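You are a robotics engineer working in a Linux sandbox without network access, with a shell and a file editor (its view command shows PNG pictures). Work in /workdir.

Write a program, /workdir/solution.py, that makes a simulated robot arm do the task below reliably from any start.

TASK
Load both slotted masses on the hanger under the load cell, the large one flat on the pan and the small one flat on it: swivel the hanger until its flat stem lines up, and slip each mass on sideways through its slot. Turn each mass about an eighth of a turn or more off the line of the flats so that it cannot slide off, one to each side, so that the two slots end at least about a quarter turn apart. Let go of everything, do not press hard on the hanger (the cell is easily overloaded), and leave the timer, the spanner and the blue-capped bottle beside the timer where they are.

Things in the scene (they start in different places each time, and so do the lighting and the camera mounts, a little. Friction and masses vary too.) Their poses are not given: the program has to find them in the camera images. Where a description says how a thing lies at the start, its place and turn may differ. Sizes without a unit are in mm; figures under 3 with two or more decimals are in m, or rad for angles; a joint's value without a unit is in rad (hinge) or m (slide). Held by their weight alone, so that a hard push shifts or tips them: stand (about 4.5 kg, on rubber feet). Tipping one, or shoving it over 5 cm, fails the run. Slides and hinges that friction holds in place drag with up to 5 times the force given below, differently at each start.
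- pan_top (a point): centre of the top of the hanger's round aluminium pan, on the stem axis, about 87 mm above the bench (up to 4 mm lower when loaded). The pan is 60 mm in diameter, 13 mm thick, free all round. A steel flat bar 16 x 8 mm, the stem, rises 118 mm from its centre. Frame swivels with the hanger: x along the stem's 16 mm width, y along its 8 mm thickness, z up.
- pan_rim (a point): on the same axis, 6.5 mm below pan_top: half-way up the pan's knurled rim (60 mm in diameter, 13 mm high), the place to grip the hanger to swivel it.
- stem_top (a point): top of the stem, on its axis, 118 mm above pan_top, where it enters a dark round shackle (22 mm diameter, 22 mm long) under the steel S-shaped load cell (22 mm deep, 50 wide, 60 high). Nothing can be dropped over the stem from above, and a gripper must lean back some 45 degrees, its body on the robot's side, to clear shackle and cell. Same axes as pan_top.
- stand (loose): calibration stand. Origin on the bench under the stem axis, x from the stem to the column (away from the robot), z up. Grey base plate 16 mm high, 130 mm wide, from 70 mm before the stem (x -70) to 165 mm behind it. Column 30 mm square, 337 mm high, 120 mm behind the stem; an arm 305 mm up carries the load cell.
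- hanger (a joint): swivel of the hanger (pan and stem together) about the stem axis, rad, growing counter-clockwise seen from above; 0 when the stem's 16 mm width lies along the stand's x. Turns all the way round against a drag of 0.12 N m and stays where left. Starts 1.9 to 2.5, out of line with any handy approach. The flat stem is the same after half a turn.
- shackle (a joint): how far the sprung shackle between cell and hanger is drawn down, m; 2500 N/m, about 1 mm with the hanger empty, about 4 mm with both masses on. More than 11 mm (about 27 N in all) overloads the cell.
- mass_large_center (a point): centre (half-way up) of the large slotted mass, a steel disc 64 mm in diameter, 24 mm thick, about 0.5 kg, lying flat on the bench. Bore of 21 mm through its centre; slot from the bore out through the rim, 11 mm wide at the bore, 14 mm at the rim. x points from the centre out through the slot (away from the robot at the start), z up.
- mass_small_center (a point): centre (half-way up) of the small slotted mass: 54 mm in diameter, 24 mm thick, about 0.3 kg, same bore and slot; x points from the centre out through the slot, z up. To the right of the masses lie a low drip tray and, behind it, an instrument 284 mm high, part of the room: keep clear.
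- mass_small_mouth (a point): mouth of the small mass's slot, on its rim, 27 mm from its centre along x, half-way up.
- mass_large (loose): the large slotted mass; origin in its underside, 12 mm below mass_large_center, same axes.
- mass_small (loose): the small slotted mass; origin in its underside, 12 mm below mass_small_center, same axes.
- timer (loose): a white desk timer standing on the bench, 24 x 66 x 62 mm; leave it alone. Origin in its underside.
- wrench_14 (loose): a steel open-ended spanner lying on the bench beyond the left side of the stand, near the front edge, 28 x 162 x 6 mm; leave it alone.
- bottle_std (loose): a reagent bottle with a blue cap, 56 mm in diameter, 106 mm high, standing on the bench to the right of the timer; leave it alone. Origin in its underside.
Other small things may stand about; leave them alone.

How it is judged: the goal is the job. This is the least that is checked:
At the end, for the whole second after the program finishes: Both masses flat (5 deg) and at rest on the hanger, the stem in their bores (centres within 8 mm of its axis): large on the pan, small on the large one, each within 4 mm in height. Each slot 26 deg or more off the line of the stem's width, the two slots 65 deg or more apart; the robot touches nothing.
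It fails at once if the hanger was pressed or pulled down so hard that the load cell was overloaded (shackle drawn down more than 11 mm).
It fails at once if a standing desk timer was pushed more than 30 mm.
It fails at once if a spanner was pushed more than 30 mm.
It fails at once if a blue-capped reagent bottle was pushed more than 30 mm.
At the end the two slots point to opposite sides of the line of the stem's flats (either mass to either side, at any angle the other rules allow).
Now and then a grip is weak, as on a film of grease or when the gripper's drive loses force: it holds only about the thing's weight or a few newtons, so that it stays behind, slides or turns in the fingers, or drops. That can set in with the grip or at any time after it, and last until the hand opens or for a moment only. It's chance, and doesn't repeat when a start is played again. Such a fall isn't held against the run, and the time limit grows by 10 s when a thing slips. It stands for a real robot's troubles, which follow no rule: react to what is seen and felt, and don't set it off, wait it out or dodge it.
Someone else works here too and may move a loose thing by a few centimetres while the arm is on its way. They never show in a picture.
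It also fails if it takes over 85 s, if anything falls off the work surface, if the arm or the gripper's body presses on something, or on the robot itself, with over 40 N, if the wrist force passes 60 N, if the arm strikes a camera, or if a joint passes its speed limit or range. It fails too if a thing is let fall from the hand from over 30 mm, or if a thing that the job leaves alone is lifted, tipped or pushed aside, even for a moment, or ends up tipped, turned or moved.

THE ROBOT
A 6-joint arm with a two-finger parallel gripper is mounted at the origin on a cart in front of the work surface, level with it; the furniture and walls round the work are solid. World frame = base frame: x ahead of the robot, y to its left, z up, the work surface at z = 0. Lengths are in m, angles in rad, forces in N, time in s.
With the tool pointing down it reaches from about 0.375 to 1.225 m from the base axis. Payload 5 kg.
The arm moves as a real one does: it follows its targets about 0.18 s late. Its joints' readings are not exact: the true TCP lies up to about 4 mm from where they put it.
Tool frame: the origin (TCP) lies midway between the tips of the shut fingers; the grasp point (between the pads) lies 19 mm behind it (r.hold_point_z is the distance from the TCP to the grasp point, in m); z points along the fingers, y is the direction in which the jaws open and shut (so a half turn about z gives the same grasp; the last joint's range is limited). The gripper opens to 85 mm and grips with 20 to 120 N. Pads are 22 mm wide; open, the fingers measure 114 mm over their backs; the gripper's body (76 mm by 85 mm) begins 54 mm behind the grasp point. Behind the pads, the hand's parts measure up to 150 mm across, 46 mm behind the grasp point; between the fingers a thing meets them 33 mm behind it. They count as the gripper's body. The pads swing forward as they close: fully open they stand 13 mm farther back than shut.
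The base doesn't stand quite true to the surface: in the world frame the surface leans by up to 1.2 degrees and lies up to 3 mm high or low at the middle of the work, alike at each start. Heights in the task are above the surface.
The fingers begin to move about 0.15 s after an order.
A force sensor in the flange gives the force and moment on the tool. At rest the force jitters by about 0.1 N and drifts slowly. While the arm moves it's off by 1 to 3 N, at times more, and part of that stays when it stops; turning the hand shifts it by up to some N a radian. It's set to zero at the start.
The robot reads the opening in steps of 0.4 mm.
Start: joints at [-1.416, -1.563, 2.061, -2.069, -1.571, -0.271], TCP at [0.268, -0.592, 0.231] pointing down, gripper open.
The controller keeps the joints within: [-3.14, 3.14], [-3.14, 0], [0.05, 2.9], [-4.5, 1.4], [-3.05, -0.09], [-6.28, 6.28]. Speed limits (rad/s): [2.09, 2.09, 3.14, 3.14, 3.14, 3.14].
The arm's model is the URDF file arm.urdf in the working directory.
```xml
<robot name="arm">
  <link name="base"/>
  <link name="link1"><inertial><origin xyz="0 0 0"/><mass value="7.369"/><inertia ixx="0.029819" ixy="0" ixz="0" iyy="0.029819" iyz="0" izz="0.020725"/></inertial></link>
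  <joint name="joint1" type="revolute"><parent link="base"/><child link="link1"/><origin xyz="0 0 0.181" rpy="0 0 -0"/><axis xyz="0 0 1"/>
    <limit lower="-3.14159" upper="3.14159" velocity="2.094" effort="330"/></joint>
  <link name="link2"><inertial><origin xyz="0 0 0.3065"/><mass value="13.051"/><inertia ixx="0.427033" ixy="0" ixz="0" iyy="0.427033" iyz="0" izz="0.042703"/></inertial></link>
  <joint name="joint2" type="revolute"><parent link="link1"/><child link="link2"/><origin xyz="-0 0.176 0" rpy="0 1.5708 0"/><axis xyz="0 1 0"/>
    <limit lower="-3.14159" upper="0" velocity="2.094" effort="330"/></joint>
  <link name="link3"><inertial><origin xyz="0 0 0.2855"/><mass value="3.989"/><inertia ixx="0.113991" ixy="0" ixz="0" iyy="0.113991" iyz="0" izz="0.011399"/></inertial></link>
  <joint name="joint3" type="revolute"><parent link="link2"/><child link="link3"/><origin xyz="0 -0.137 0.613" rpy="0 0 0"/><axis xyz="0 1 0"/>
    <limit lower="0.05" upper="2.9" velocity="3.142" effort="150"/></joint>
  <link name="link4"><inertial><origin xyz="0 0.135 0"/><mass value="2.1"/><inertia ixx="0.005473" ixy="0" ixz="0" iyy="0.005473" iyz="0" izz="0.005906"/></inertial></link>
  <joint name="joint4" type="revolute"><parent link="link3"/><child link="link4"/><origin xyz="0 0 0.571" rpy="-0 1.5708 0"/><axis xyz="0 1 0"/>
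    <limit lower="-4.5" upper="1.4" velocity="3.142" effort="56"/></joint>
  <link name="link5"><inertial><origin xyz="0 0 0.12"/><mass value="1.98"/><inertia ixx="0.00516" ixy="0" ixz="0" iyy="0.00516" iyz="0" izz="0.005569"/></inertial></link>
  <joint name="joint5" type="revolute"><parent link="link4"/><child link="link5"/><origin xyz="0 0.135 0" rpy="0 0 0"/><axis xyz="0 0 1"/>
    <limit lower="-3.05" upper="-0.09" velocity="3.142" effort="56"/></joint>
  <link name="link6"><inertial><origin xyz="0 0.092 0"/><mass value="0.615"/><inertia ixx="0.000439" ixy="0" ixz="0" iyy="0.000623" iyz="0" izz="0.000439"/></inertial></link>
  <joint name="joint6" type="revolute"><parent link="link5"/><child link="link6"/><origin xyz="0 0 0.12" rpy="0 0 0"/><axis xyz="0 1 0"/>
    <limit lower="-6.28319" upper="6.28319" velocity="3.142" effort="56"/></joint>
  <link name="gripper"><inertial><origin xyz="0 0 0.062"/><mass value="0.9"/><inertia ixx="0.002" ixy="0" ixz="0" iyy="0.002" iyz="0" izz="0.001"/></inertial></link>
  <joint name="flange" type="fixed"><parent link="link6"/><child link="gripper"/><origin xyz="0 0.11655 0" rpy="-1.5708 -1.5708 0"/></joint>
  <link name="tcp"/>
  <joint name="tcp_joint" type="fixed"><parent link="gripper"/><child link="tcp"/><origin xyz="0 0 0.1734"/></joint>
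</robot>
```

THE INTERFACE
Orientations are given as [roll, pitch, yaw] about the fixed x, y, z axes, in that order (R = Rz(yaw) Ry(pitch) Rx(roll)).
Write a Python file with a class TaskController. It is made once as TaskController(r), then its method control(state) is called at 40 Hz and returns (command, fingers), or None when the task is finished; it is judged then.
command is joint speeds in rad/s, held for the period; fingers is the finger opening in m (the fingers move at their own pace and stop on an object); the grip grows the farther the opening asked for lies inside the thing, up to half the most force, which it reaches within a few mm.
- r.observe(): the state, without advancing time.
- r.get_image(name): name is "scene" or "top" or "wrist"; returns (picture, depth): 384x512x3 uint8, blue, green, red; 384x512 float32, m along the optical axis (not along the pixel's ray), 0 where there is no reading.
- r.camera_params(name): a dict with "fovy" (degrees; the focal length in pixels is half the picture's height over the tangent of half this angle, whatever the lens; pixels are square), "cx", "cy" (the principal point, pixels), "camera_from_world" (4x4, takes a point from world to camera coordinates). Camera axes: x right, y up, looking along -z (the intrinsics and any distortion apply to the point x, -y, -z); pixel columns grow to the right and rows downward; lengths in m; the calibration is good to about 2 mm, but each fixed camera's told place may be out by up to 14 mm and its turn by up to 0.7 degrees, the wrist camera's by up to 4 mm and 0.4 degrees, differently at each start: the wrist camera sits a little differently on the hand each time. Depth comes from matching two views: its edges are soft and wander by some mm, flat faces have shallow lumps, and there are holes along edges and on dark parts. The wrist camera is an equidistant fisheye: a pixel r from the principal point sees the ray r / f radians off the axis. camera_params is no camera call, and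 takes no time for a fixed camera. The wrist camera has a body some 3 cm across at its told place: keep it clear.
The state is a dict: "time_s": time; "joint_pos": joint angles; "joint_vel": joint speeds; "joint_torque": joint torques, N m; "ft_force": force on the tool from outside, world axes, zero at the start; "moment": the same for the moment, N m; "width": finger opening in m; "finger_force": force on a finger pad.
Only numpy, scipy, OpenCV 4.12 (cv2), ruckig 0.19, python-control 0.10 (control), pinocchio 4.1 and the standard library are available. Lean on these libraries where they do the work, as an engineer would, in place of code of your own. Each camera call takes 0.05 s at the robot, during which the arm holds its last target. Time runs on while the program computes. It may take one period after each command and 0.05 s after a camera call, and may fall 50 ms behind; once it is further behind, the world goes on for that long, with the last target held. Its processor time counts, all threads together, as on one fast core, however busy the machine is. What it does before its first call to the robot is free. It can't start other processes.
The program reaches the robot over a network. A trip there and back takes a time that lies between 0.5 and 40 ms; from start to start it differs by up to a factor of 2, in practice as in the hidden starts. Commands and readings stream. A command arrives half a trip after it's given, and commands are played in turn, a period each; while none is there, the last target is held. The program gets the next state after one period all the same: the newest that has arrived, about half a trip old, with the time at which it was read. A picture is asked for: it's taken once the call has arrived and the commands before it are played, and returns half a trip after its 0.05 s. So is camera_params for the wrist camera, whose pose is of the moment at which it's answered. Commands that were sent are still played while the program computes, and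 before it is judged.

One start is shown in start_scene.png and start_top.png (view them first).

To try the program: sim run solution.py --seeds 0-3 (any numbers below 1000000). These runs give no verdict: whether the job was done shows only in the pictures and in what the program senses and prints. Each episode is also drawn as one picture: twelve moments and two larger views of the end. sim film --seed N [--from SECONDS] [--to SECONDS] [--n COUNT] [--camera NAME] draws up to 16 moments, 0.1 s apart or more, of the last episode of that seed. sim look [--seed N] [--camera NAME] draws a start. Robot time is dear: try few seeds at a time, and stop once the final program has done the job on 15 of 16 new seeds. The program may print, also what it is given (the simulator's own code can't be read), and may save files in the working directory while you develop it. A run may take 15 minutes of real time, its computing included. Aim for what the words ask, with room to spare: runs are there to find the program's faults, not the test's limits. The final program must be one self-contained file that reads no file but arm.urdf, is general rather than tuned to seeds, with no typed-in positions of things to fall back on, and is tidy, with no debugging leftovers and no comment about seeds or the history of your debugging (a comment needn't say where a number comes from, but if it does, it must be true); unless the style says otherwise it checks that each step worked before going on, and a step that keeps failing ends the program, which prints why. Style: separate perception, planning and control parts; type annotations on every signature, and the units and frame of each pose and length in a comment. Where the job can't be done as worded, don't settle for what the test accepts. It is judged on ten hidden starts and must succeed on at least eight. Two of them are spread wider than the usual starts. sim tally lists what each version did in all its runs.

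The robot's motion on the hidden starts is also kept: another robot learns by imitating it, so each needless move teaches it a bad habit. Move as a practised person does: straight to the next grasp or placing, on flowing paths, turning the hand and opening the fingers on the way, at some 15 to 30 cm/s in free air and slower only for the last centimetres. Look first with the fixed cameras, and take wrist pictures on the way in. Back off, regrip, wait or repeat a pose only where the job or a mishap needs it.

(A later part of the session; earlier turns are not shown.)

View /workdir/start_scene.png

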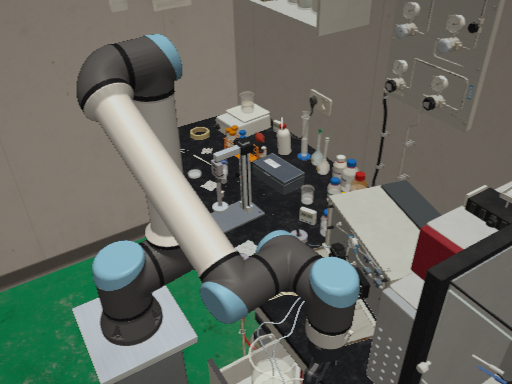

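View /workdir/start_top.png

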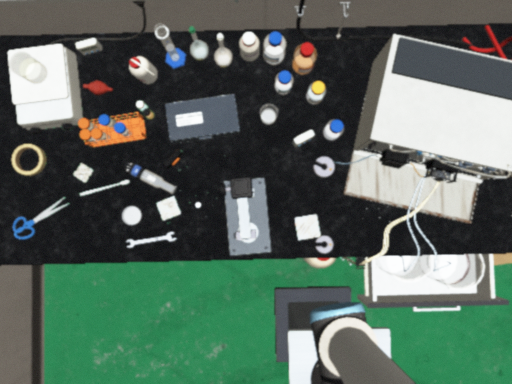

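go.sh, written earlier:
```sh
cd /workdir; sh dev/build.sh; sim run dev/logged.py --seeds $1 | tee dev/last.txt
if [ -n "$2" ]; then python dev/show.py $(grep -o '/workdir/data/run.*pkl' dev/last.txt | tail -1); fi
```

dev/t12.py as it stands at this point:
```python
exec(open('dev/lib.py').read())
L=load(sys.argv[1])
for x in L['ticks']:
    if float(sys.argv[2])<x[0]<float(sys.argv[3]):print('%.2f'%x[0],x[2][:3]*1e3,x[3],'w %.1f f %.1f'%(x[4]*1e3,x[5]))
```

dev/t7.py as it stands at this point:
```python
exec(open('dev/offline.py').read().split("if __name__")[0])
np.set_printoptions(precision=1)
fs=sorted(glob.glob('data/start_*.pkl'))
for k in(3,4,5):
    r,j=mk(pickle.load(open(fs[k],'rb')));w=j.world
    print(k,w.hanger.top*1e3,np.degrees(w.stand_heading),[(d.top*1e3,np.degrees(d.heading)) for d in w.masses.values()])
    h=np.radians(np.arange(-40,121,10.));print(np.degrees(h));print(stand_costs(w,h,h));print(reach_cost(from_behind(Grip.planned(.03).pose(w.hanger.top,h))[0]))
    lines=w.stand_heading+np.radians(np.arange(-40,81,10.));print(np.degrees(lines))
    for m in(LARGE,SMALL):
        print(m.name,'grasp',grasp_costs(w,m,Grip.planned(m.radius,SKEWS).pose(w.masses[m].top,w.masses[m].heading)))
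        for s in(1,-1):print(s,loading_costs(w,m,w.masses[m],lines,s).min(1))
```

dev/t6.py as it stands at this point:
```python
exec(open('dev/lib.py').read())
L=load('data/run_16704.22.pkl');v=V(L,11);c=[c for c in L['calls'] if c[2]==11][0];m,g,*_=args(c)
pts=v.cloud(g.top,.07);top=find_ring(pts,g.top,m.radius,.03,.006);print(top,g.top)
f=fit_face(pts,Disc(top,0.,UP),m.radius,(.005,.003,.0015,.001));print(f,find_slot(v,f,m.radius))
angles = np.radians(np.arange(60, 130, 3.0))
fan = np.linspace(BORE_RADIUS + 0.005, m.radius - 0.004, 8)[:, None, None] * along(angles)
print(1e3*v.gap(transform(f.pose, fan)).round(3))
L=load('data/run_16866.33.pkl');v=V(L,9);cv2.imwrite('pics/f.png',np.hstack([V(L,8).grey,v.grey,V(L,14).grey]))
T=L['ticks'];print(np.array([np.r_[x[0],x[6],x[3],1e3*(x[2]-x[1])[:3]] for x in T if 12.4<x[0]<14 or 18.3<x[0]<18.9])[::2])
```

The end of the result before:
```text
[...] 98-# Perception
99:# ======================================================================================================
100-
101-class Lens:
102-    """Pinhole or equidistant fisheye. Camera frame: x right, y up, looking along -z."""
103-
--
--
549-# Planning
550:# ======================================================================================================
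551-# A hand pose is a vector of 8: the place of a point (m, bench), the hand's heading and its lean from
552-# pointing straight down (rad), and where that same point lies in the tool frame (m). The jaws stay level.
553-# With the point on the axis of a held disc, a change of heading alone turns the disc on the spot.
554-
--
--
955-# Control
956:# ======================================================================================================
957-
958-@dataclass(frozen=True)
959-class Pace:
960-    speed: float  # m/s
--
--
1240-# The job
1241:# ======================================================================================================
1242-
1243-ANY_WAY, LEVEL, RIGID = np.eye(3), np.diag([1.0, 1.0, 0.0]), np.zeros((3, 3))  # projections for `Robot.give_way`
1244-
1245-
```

```bash
cd /workdir && md5sum solution.py && sim run solution.py --seeds 100-103
```

```text
abc4777aaef7efd54ea727e563ece32a  solution.py
seed 100: ran (25.59 s, 0.16 s of it while the program computed)
  peaks (forces smoothed over 0.04 s; joint_speed as a share of its limit): {'wrist_N': 15.98, 'joint_speed': 0.54}
  printed:
     16.1 s: the large mass is on, its slot +51 degrees off the line
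     23.8 s: the small mass is on, its slot -61 degrees off the line
seed 101: ran (25.0 s, 0.17 s of it while the program computed)
  peaks (forces smoothed over 0.04 s; joint_speed as a share of its limit): {'wrist_N': 17.37, 'joint_speed': 0.53}
  printed:
     15.1 s: the large mass is on, its slot +51 degrees off the line
     23.2 s: the small mass is on, its slot -57 degrees off the line
seed 102: ran (35.76 s, 0.3 s of it while the program computed)
  peaks (forces smoothed over 0.04 s; joint_speed as a share of its limit): {'wrist_N': 14.86, 'joint_speed': 0.55}; upsets: ['mass_large was moved 26 mm at 3.4 s']
  printed:
      7.2 s: the large mass has to be laid handier first
     20.9 s: the large mass is on, its slot +53 degrees off the line
     28.9 s: the small mass is turned only 40 degrees off the line
     33.9 s: the small mass is on, its slot -51 degrees off the line
seed 103: ran (28.32 s, 0.16 s of it while the program computed)
  peaks (forces smoothed over 0.04 s; joint_speed as a share of its limit): {'wrist_N': 15.76, 'joint_speed': 0.55}; upsets: ['mass_large was moved 18 mm at 2.5 s']
  printed:
     14.6 s: the large mass is on, its slot +51 degrees off the line
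     18.3 s: the small mass has left the fingers
     26.5 s: the small mass is on, its slot -51 degrees off the line
seed 100 drawn, picture: /workdir/pics/film_35_100.png
seed 101 drawn, picture: /workdir/pics/film_35_101.png
seed 102 drawn, picture: /workdir/pics/film_35_102.png
seed 103 drawn, picture: /workdir/pics/film_35_103.png
4 run
```

View /workdir/pics/film_35_102.png

```bash
cd /workdir && sh dev/go.sh 102-102 1
```

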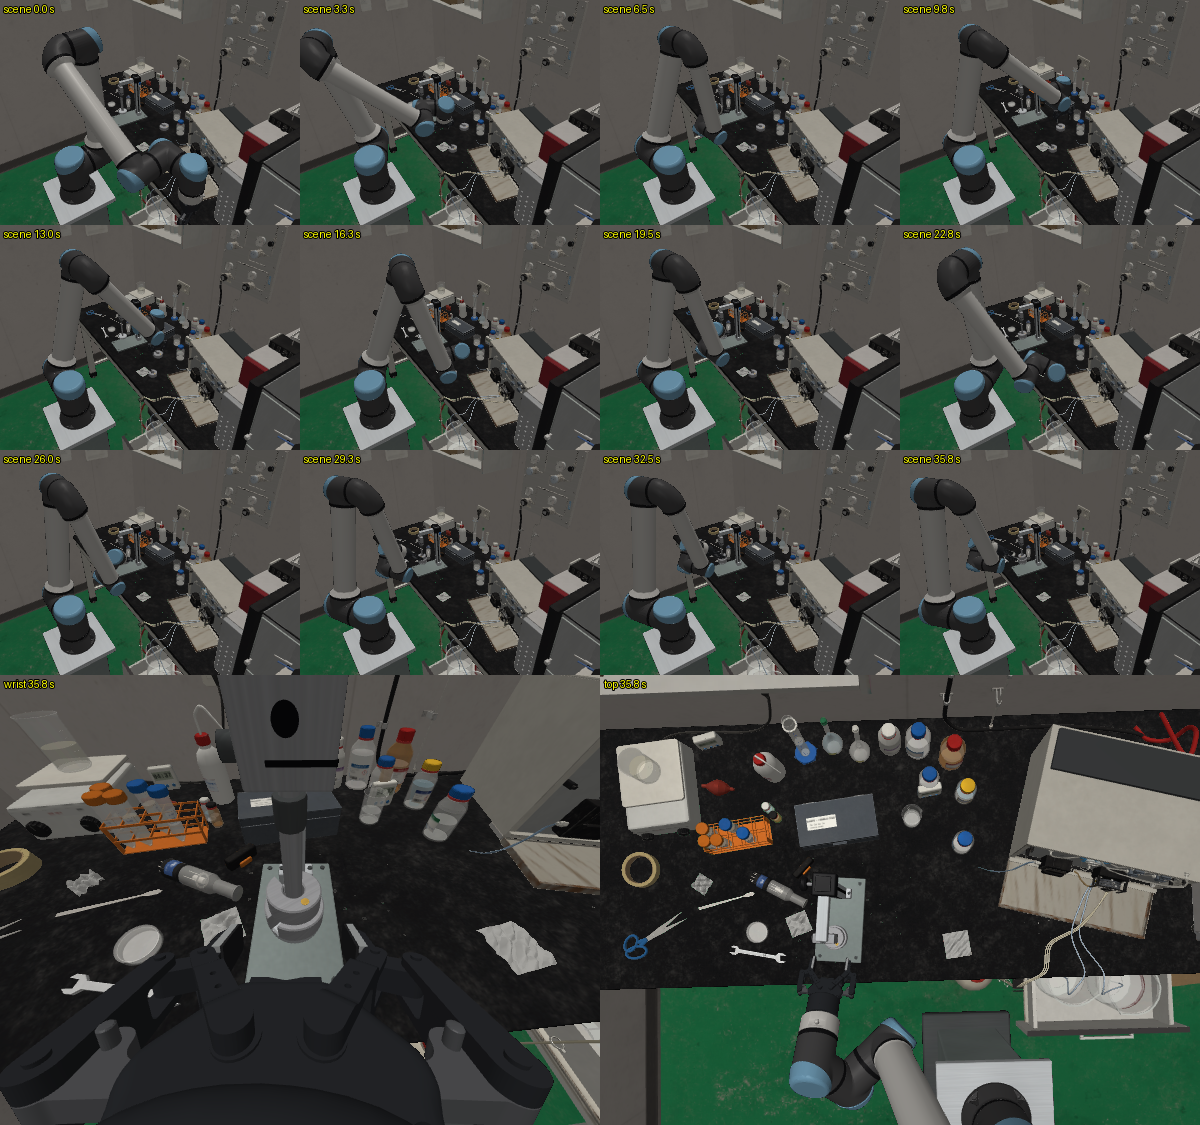

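```text
seed 102: ran (30.9 s, 0.2 s of it while the program computed)
  peaks (forces smoothed over 0.04 s; joint_speed as a share of its limit): {'wrist_N': 15.22, 'joint_speed': 0.55}; upsets: ['mass_large was moved 26 mm at 3.4 s']
  printed:
    LOG /workdir/data/run_20018.99.pkl
      7.2 s: the large mass has to be laid handier first
     20.8 s: the large mass is on, its slot +53 degrees off the line
     29.1 s: the small mass is on, its slot -56 degrees off the line
seed 102 drawn, picture: /workdir/pics/film_36_102.png
1 run
0.00 mount_correction 0 [-0.00137346 -0.00045299 -0.00336901]  [10ms]
0.00 plan_job 0 line 75 swivel -46 pan 75 side 1  [60ms]
0.00 plan_route 0 [[0.47, 0.05, 0.15, 1.31, 0.38], [0.5, 0.35, 0.12, 1.31, 0.91]]  [40ms]
3.88 see_hanger 1 top [507.5 418.2  96.2] h 127.4 tilt 0.0  [16ms]
3.90 see_mass 1 None  [9ms]
3.98 see_mass 1 None  [0ms]
4.00 plan_job 1 line 75 swivel -52 pan 75 side 1  [63ms]
4.10 see_hanger 2 top [507.1 418.2  96. ] h 129.0 tilt 0.0  [12ms]
4.40 see_hanger 3 top [506.8 418.3  95.8] h 126.9 tilt 0.0  [9ms]
7.12 see_hanger 4 top [506.1 419.   95.1] h 76.9 tilt 0.0  [16ms]
7.12 plan_pick 4 None  [4ms]
7.12 plan_relay 4 pt [ -8.   0. -25.] lean 0.0 skew 30.0 | top [647.5 177.9  33.2] h 106.9 tilt 0.0  [300ms]
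7.12 plan_route 4 [[0.5, 0.3, 0.14, 0.9, 0.64], [0.7, 0.18, 0.1, 1.4, 0.0]]  [36ms]
9.32 see_mass 5 top [674.7 186.4  31.5] h 114.8 tilt 0.2  [15ms]
9.87 see_mass 6 top [674.5 186.3  31.3] h 115.0 tilt 0.3  [18ms]
10.77 plan_route 6 [[0.65, 0.18, 0.06, 1.34, -0.0]]  [4ms]
13.09 plan_pick 6 pt [  3.2   0.  -18.7] lean 52.0 skew 42.0  [7ms]
13.09 plan_route 6 [[0.63, 0.14, 0.1, 1.13, 0.91]]  [4ms]
13.49 see_mass 7 top [647.3 177.8  31.5] h 106.9 tilt 0.3  [23ms]
14.79 see_mass 8 top [646.9 175.5  32.8] h 104.5 tilt 0.5  [15ms]
15.68 plan_route 8 [[0.49, 0.35, 0.13, 0.61, 0.91]]  [2ms]
16.23 see_held_mass 9 top [642.2 181.2  57.5] h 102.9 tilt 0.4 pt [  3.   0. -18.] lean 52.2 skew 41.3 [16ms]
16.95 see_held_mass 10 top [535.1 301.1 109.1] h 84.3 tilt 0.9 pt [  3.   -0.  -17.9] lean 52.3 skew 41.4 [16ms]
16.95 see_hanger 10 top [505.9 418.4  95.3] h 76.9 tilt 0.0  [16ms]
17.43 see_held_mass 11 top [494.4 362.  123.3] h 77.4 tilt 0.3 pt [  3.   -0.2 -18. ] lean 52.2 skew 41.8 [18ms]
17.43 see_hanger 11 top [506.2 418.7  95.5] h 76.9 tilt 0.0  [16ms]
18.55 see_held_mass 12 top [505.4 415.9 123.1] h 74.8 tilt 0.4 pt [  3.3  -0.5 -17.6] lean 52.2 skew 39.7 [19ms]
18.55 see_hanger 12 top [506.1 418.9  95.5] h 79.2 tilt 0.0  [20ms]
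20.81 see_stem 13 top [507.2 418.   95.5] h 79.2 tilt 0.0  [9ms]
20.81 see_mass 13 top [507.  418.1 118.2] h 131.7 tilt 0.3  [12ms]
20.81 plan_pick 13 pt [  3.2   0.  -16.5] lean 52.0 skew 28.0  [4ms]
20.81 plan_route 13 [[0.49, 0.0, 0.1, 1.08, 0.91]]  [4ms]
22.56 see_mass 14 top [513.6  34.9  33.4] h 96.8 tilt 0.7  [19ms]
22.98 see_mass 15 top [513.3  34.7  33.2] h 96.3 tilt 1.0  [19ms]
23.96 plan_route 15 [[0.49, 0.35, 0.15, 0.89, 0.91]]  [6ms]
24.51 see_held_mass 16 top [513.2  43.6  58.9] h 92.6 tilt 0.7 pt [  3.1  -0.1 -15.6] lean 52.4 skew 24.8 [15ms]
25.49 see_held_mass 17 top [500.9 269.5 128.2] h 81.7 tilt 1.0 pt [  3.1  -0.1 -15.5] lean 52.3 skew 26.0 [15ms]
25.49 see_hanger 17 top [505.4 418.4 118.3] h 79.1 tilt 0.0  [16ms]
26.04 see_held_mass 18 top [497.1 366.1 146.6] h 82.6 tilt 0.7 pt [  3.3   0.6 -15.2] lean 52.6 skew 29.7 [20ms]
26.04 see_hanger 18 top [506.4 418.6 118. ] h 79.2 tilt 0.0  [16ms]
27.07 see_held_mass 19 top [505.7 415.7 145.8] h 71.7 tilt 0.5 pt [  3.5   0.3 -15.1] lean 52.4 skew 22.2 [16ms]
27.07 see_hanger 19 top [506.1 418.8 118. ] h 77.9 tilt 0.0  [16ms]
29.04 see_stem 20 top [506.6 419.2 118. ] h 78.3 tilt 0.0  [14ms]
29.04 see_mass 20 top [505.  419.6 139.9] h 22.0 tilt 0.3  [24ms]
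gaps [(0.1, 0.14), (7.2, 0.17)] t0 0.1083
```

View /workdir/pics/sheet.png

View /workdir/pics/plot.png

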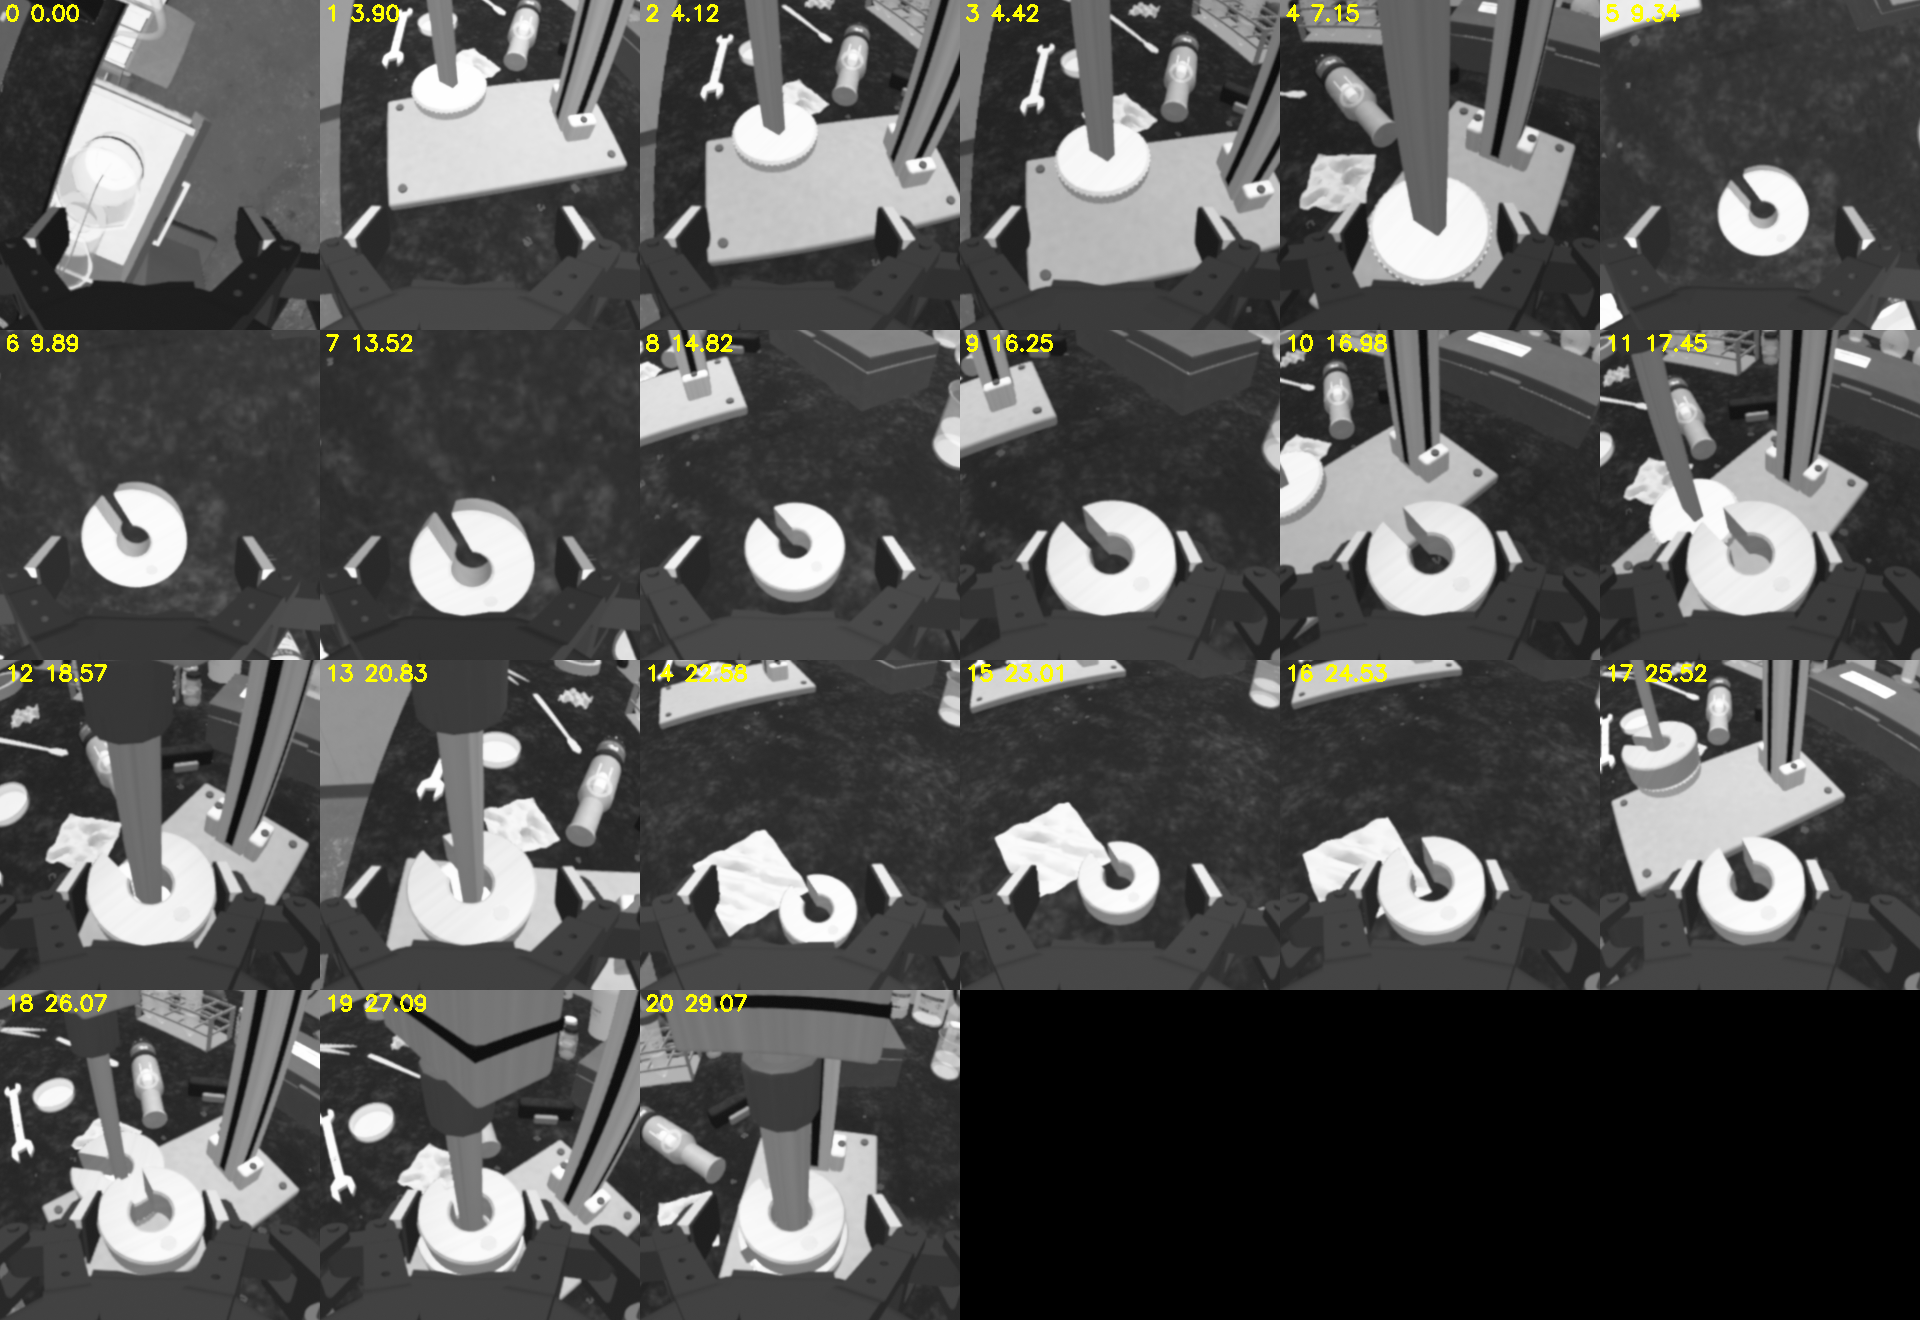

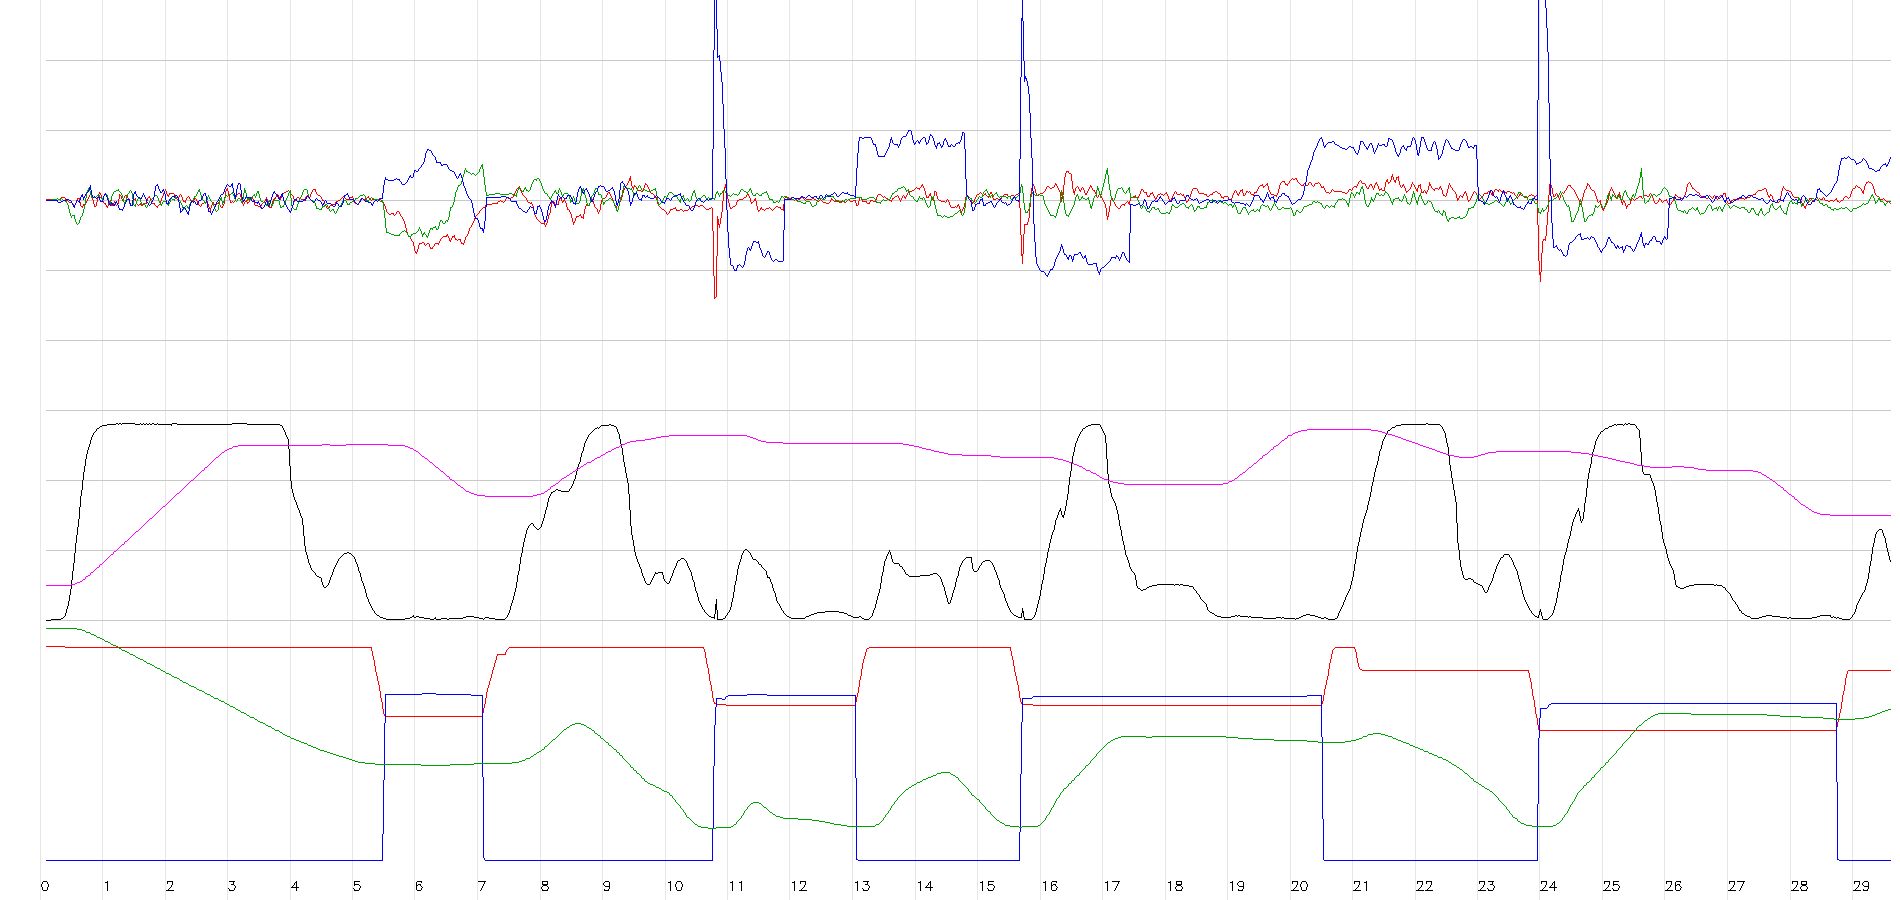

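```bash
cd /workdir && cat > dev/t13.py <<'E'
exec(open('dev/lib.py').read())
L=load('data/run_20018.99.pkl')
d,p=L['top'][0]
s0=pickle.load(open(sorted(glob.glob('data/start_*.pkl'))[0],'rb'))
v=View(np.zeros(d.shape,np.uint8),d,Lens(s0['top'][1],False),p,np.eye(4))
w=World(Survey(v));w.correct(Disc(np.array([.5075,.4182,.0962]),1.34,UP));print(w.bias*1e3,w.masses,w.stand_heading)
print(loading_costs(w,LARGE,w.masses[LARGE],np.array([1.34]),1))
picks=Grip.planned(LARGE.radius,SKEWS).pose(w.masses[LARGE].top,w.masses[LARGE].heading)
print(grasp_costs(w,LARGE,picks),reach_cost(picks))
sp=hand_spheres(.085)
for k in range(len(sp)):
    g=w.gap(picks,sp[k:k+1],LARGE)*1e3
    if g.min()<15:print(sp[k]*1e3,g)
im=np.zeros((280,520,3),np.uint8);im[w.bare]=60;im[w.to_thin==0]=(0,255,0)
for k,d in enumerate(w.to_tiers):im[d==0]=(255-40*k,80,50*k)
for m,d in w.masses.items():i,k=w.cells(d.top);cv2.circle(im,(int(k),int(i)),int(m.radius/.0025),(255,255,255))
m=cv2.resize(im[::-1,::-1],(1300,700))
ims=[]
for c in L['calls']:
  if c[1] in('see_held_mass','see_mass') and c[2]>=16:
    v=V(L,c[2]);o=globals()[c[1]](v,*args(c))
    g=cv2.resize(cv2.cvtColor(v.grey,cv2.COLOR_GRAY2BGR),None,fx=3,fy=3,interpolation=cv2.INTER_CUBIC)
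    P,N=outline(.027);px=v.lens.project(transform(np.linalg.inv(v.pose),transform(o.pose,P)))*3+1
    for q in px:cv2.circle(g,tuple(q.round().astype(int).tolist()),1,(0,0,255),-1)
    x,y=px.mean(0).astype(int);ims.append(g[y-190:y+170,x-190:x+190])
r=np.hstack(ims);cv2.imwrite('pics/f.png',np.vstack([r,np.pad(m,((0,0),(0,r.shape[1]-1300),(0,0)))]))
E
OMP_NUM_THREADS=1 python dev/t13.py
```

View /workdir/pics/f.png

```text
[-12.51  -4.66  -2.7 ] {Mass(name='large mass', radius=0.032, weight=4.9): Disc(top=array([0.7 , 0.18, 0.03]), heading=1.9198621771937625, normal=array([0., 0., 1.])), Mass(name='small mass', radius=0.027, weight=2.9): Disc(top=array([0.51, 0.04, 0.03]), heading=1.5707963267948966, normal=array([0., 0., 1.]))} -0.0786331805017363
[[685.7  684.44 710.23 743.23 194.63 192.91 155.44 107.86]]
[191.83 225.87 286.89 347.92 191.83 191.83 154.55 107.1 ] [0. 0. 0. 0. 0. 0. 0. 0.]
[  0.   55.5 -60.   20. ] [27.5  25.   23.48 21.48 13.48  9.47  7.46  4.96]
[  0.   52.5 -85.   23. ] [ 7.98  9.46  8.45 11.47 -6.52 -8.02 -6.52 -5.01]
[-20.  18. -90.  22.] [26.47 28.   23.   18.    8.48 10.96 16.94 22.43]
[  0.  -52.5 -85.   23. ] [-3.5  -0.    3.98  6.46 76.35 83.35 88.36 93.37]
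[-20. -18. -90.  22.] [ 3.49 -0.52 -3.52 -5.03 42.41 44.4  53.39 58.88]
[   0.    0. -115.   45.] [ -4.51 -10.   -17.5  -20.     1.93   6.88  14.54  19.86]
[   0.    0. -170.   55.] [-17.52 -28.02 -37.01 -46.    -5.04   4.47  13.98  22.99]
[   0.    0. -220.   55.] [ -2.36  -1.57  -3.58 -10.5   19.4   27.69  37.52  49.88]
[   0.    0. -270.   55.] [ 6.42  6.25  7.44 10.89  0.95 12.42 29.38 44.35]
[   0.    0. -320.   55.] [24.16 36.96 37.12 39.91 -9.55  5.95 26.93 48.41]
```

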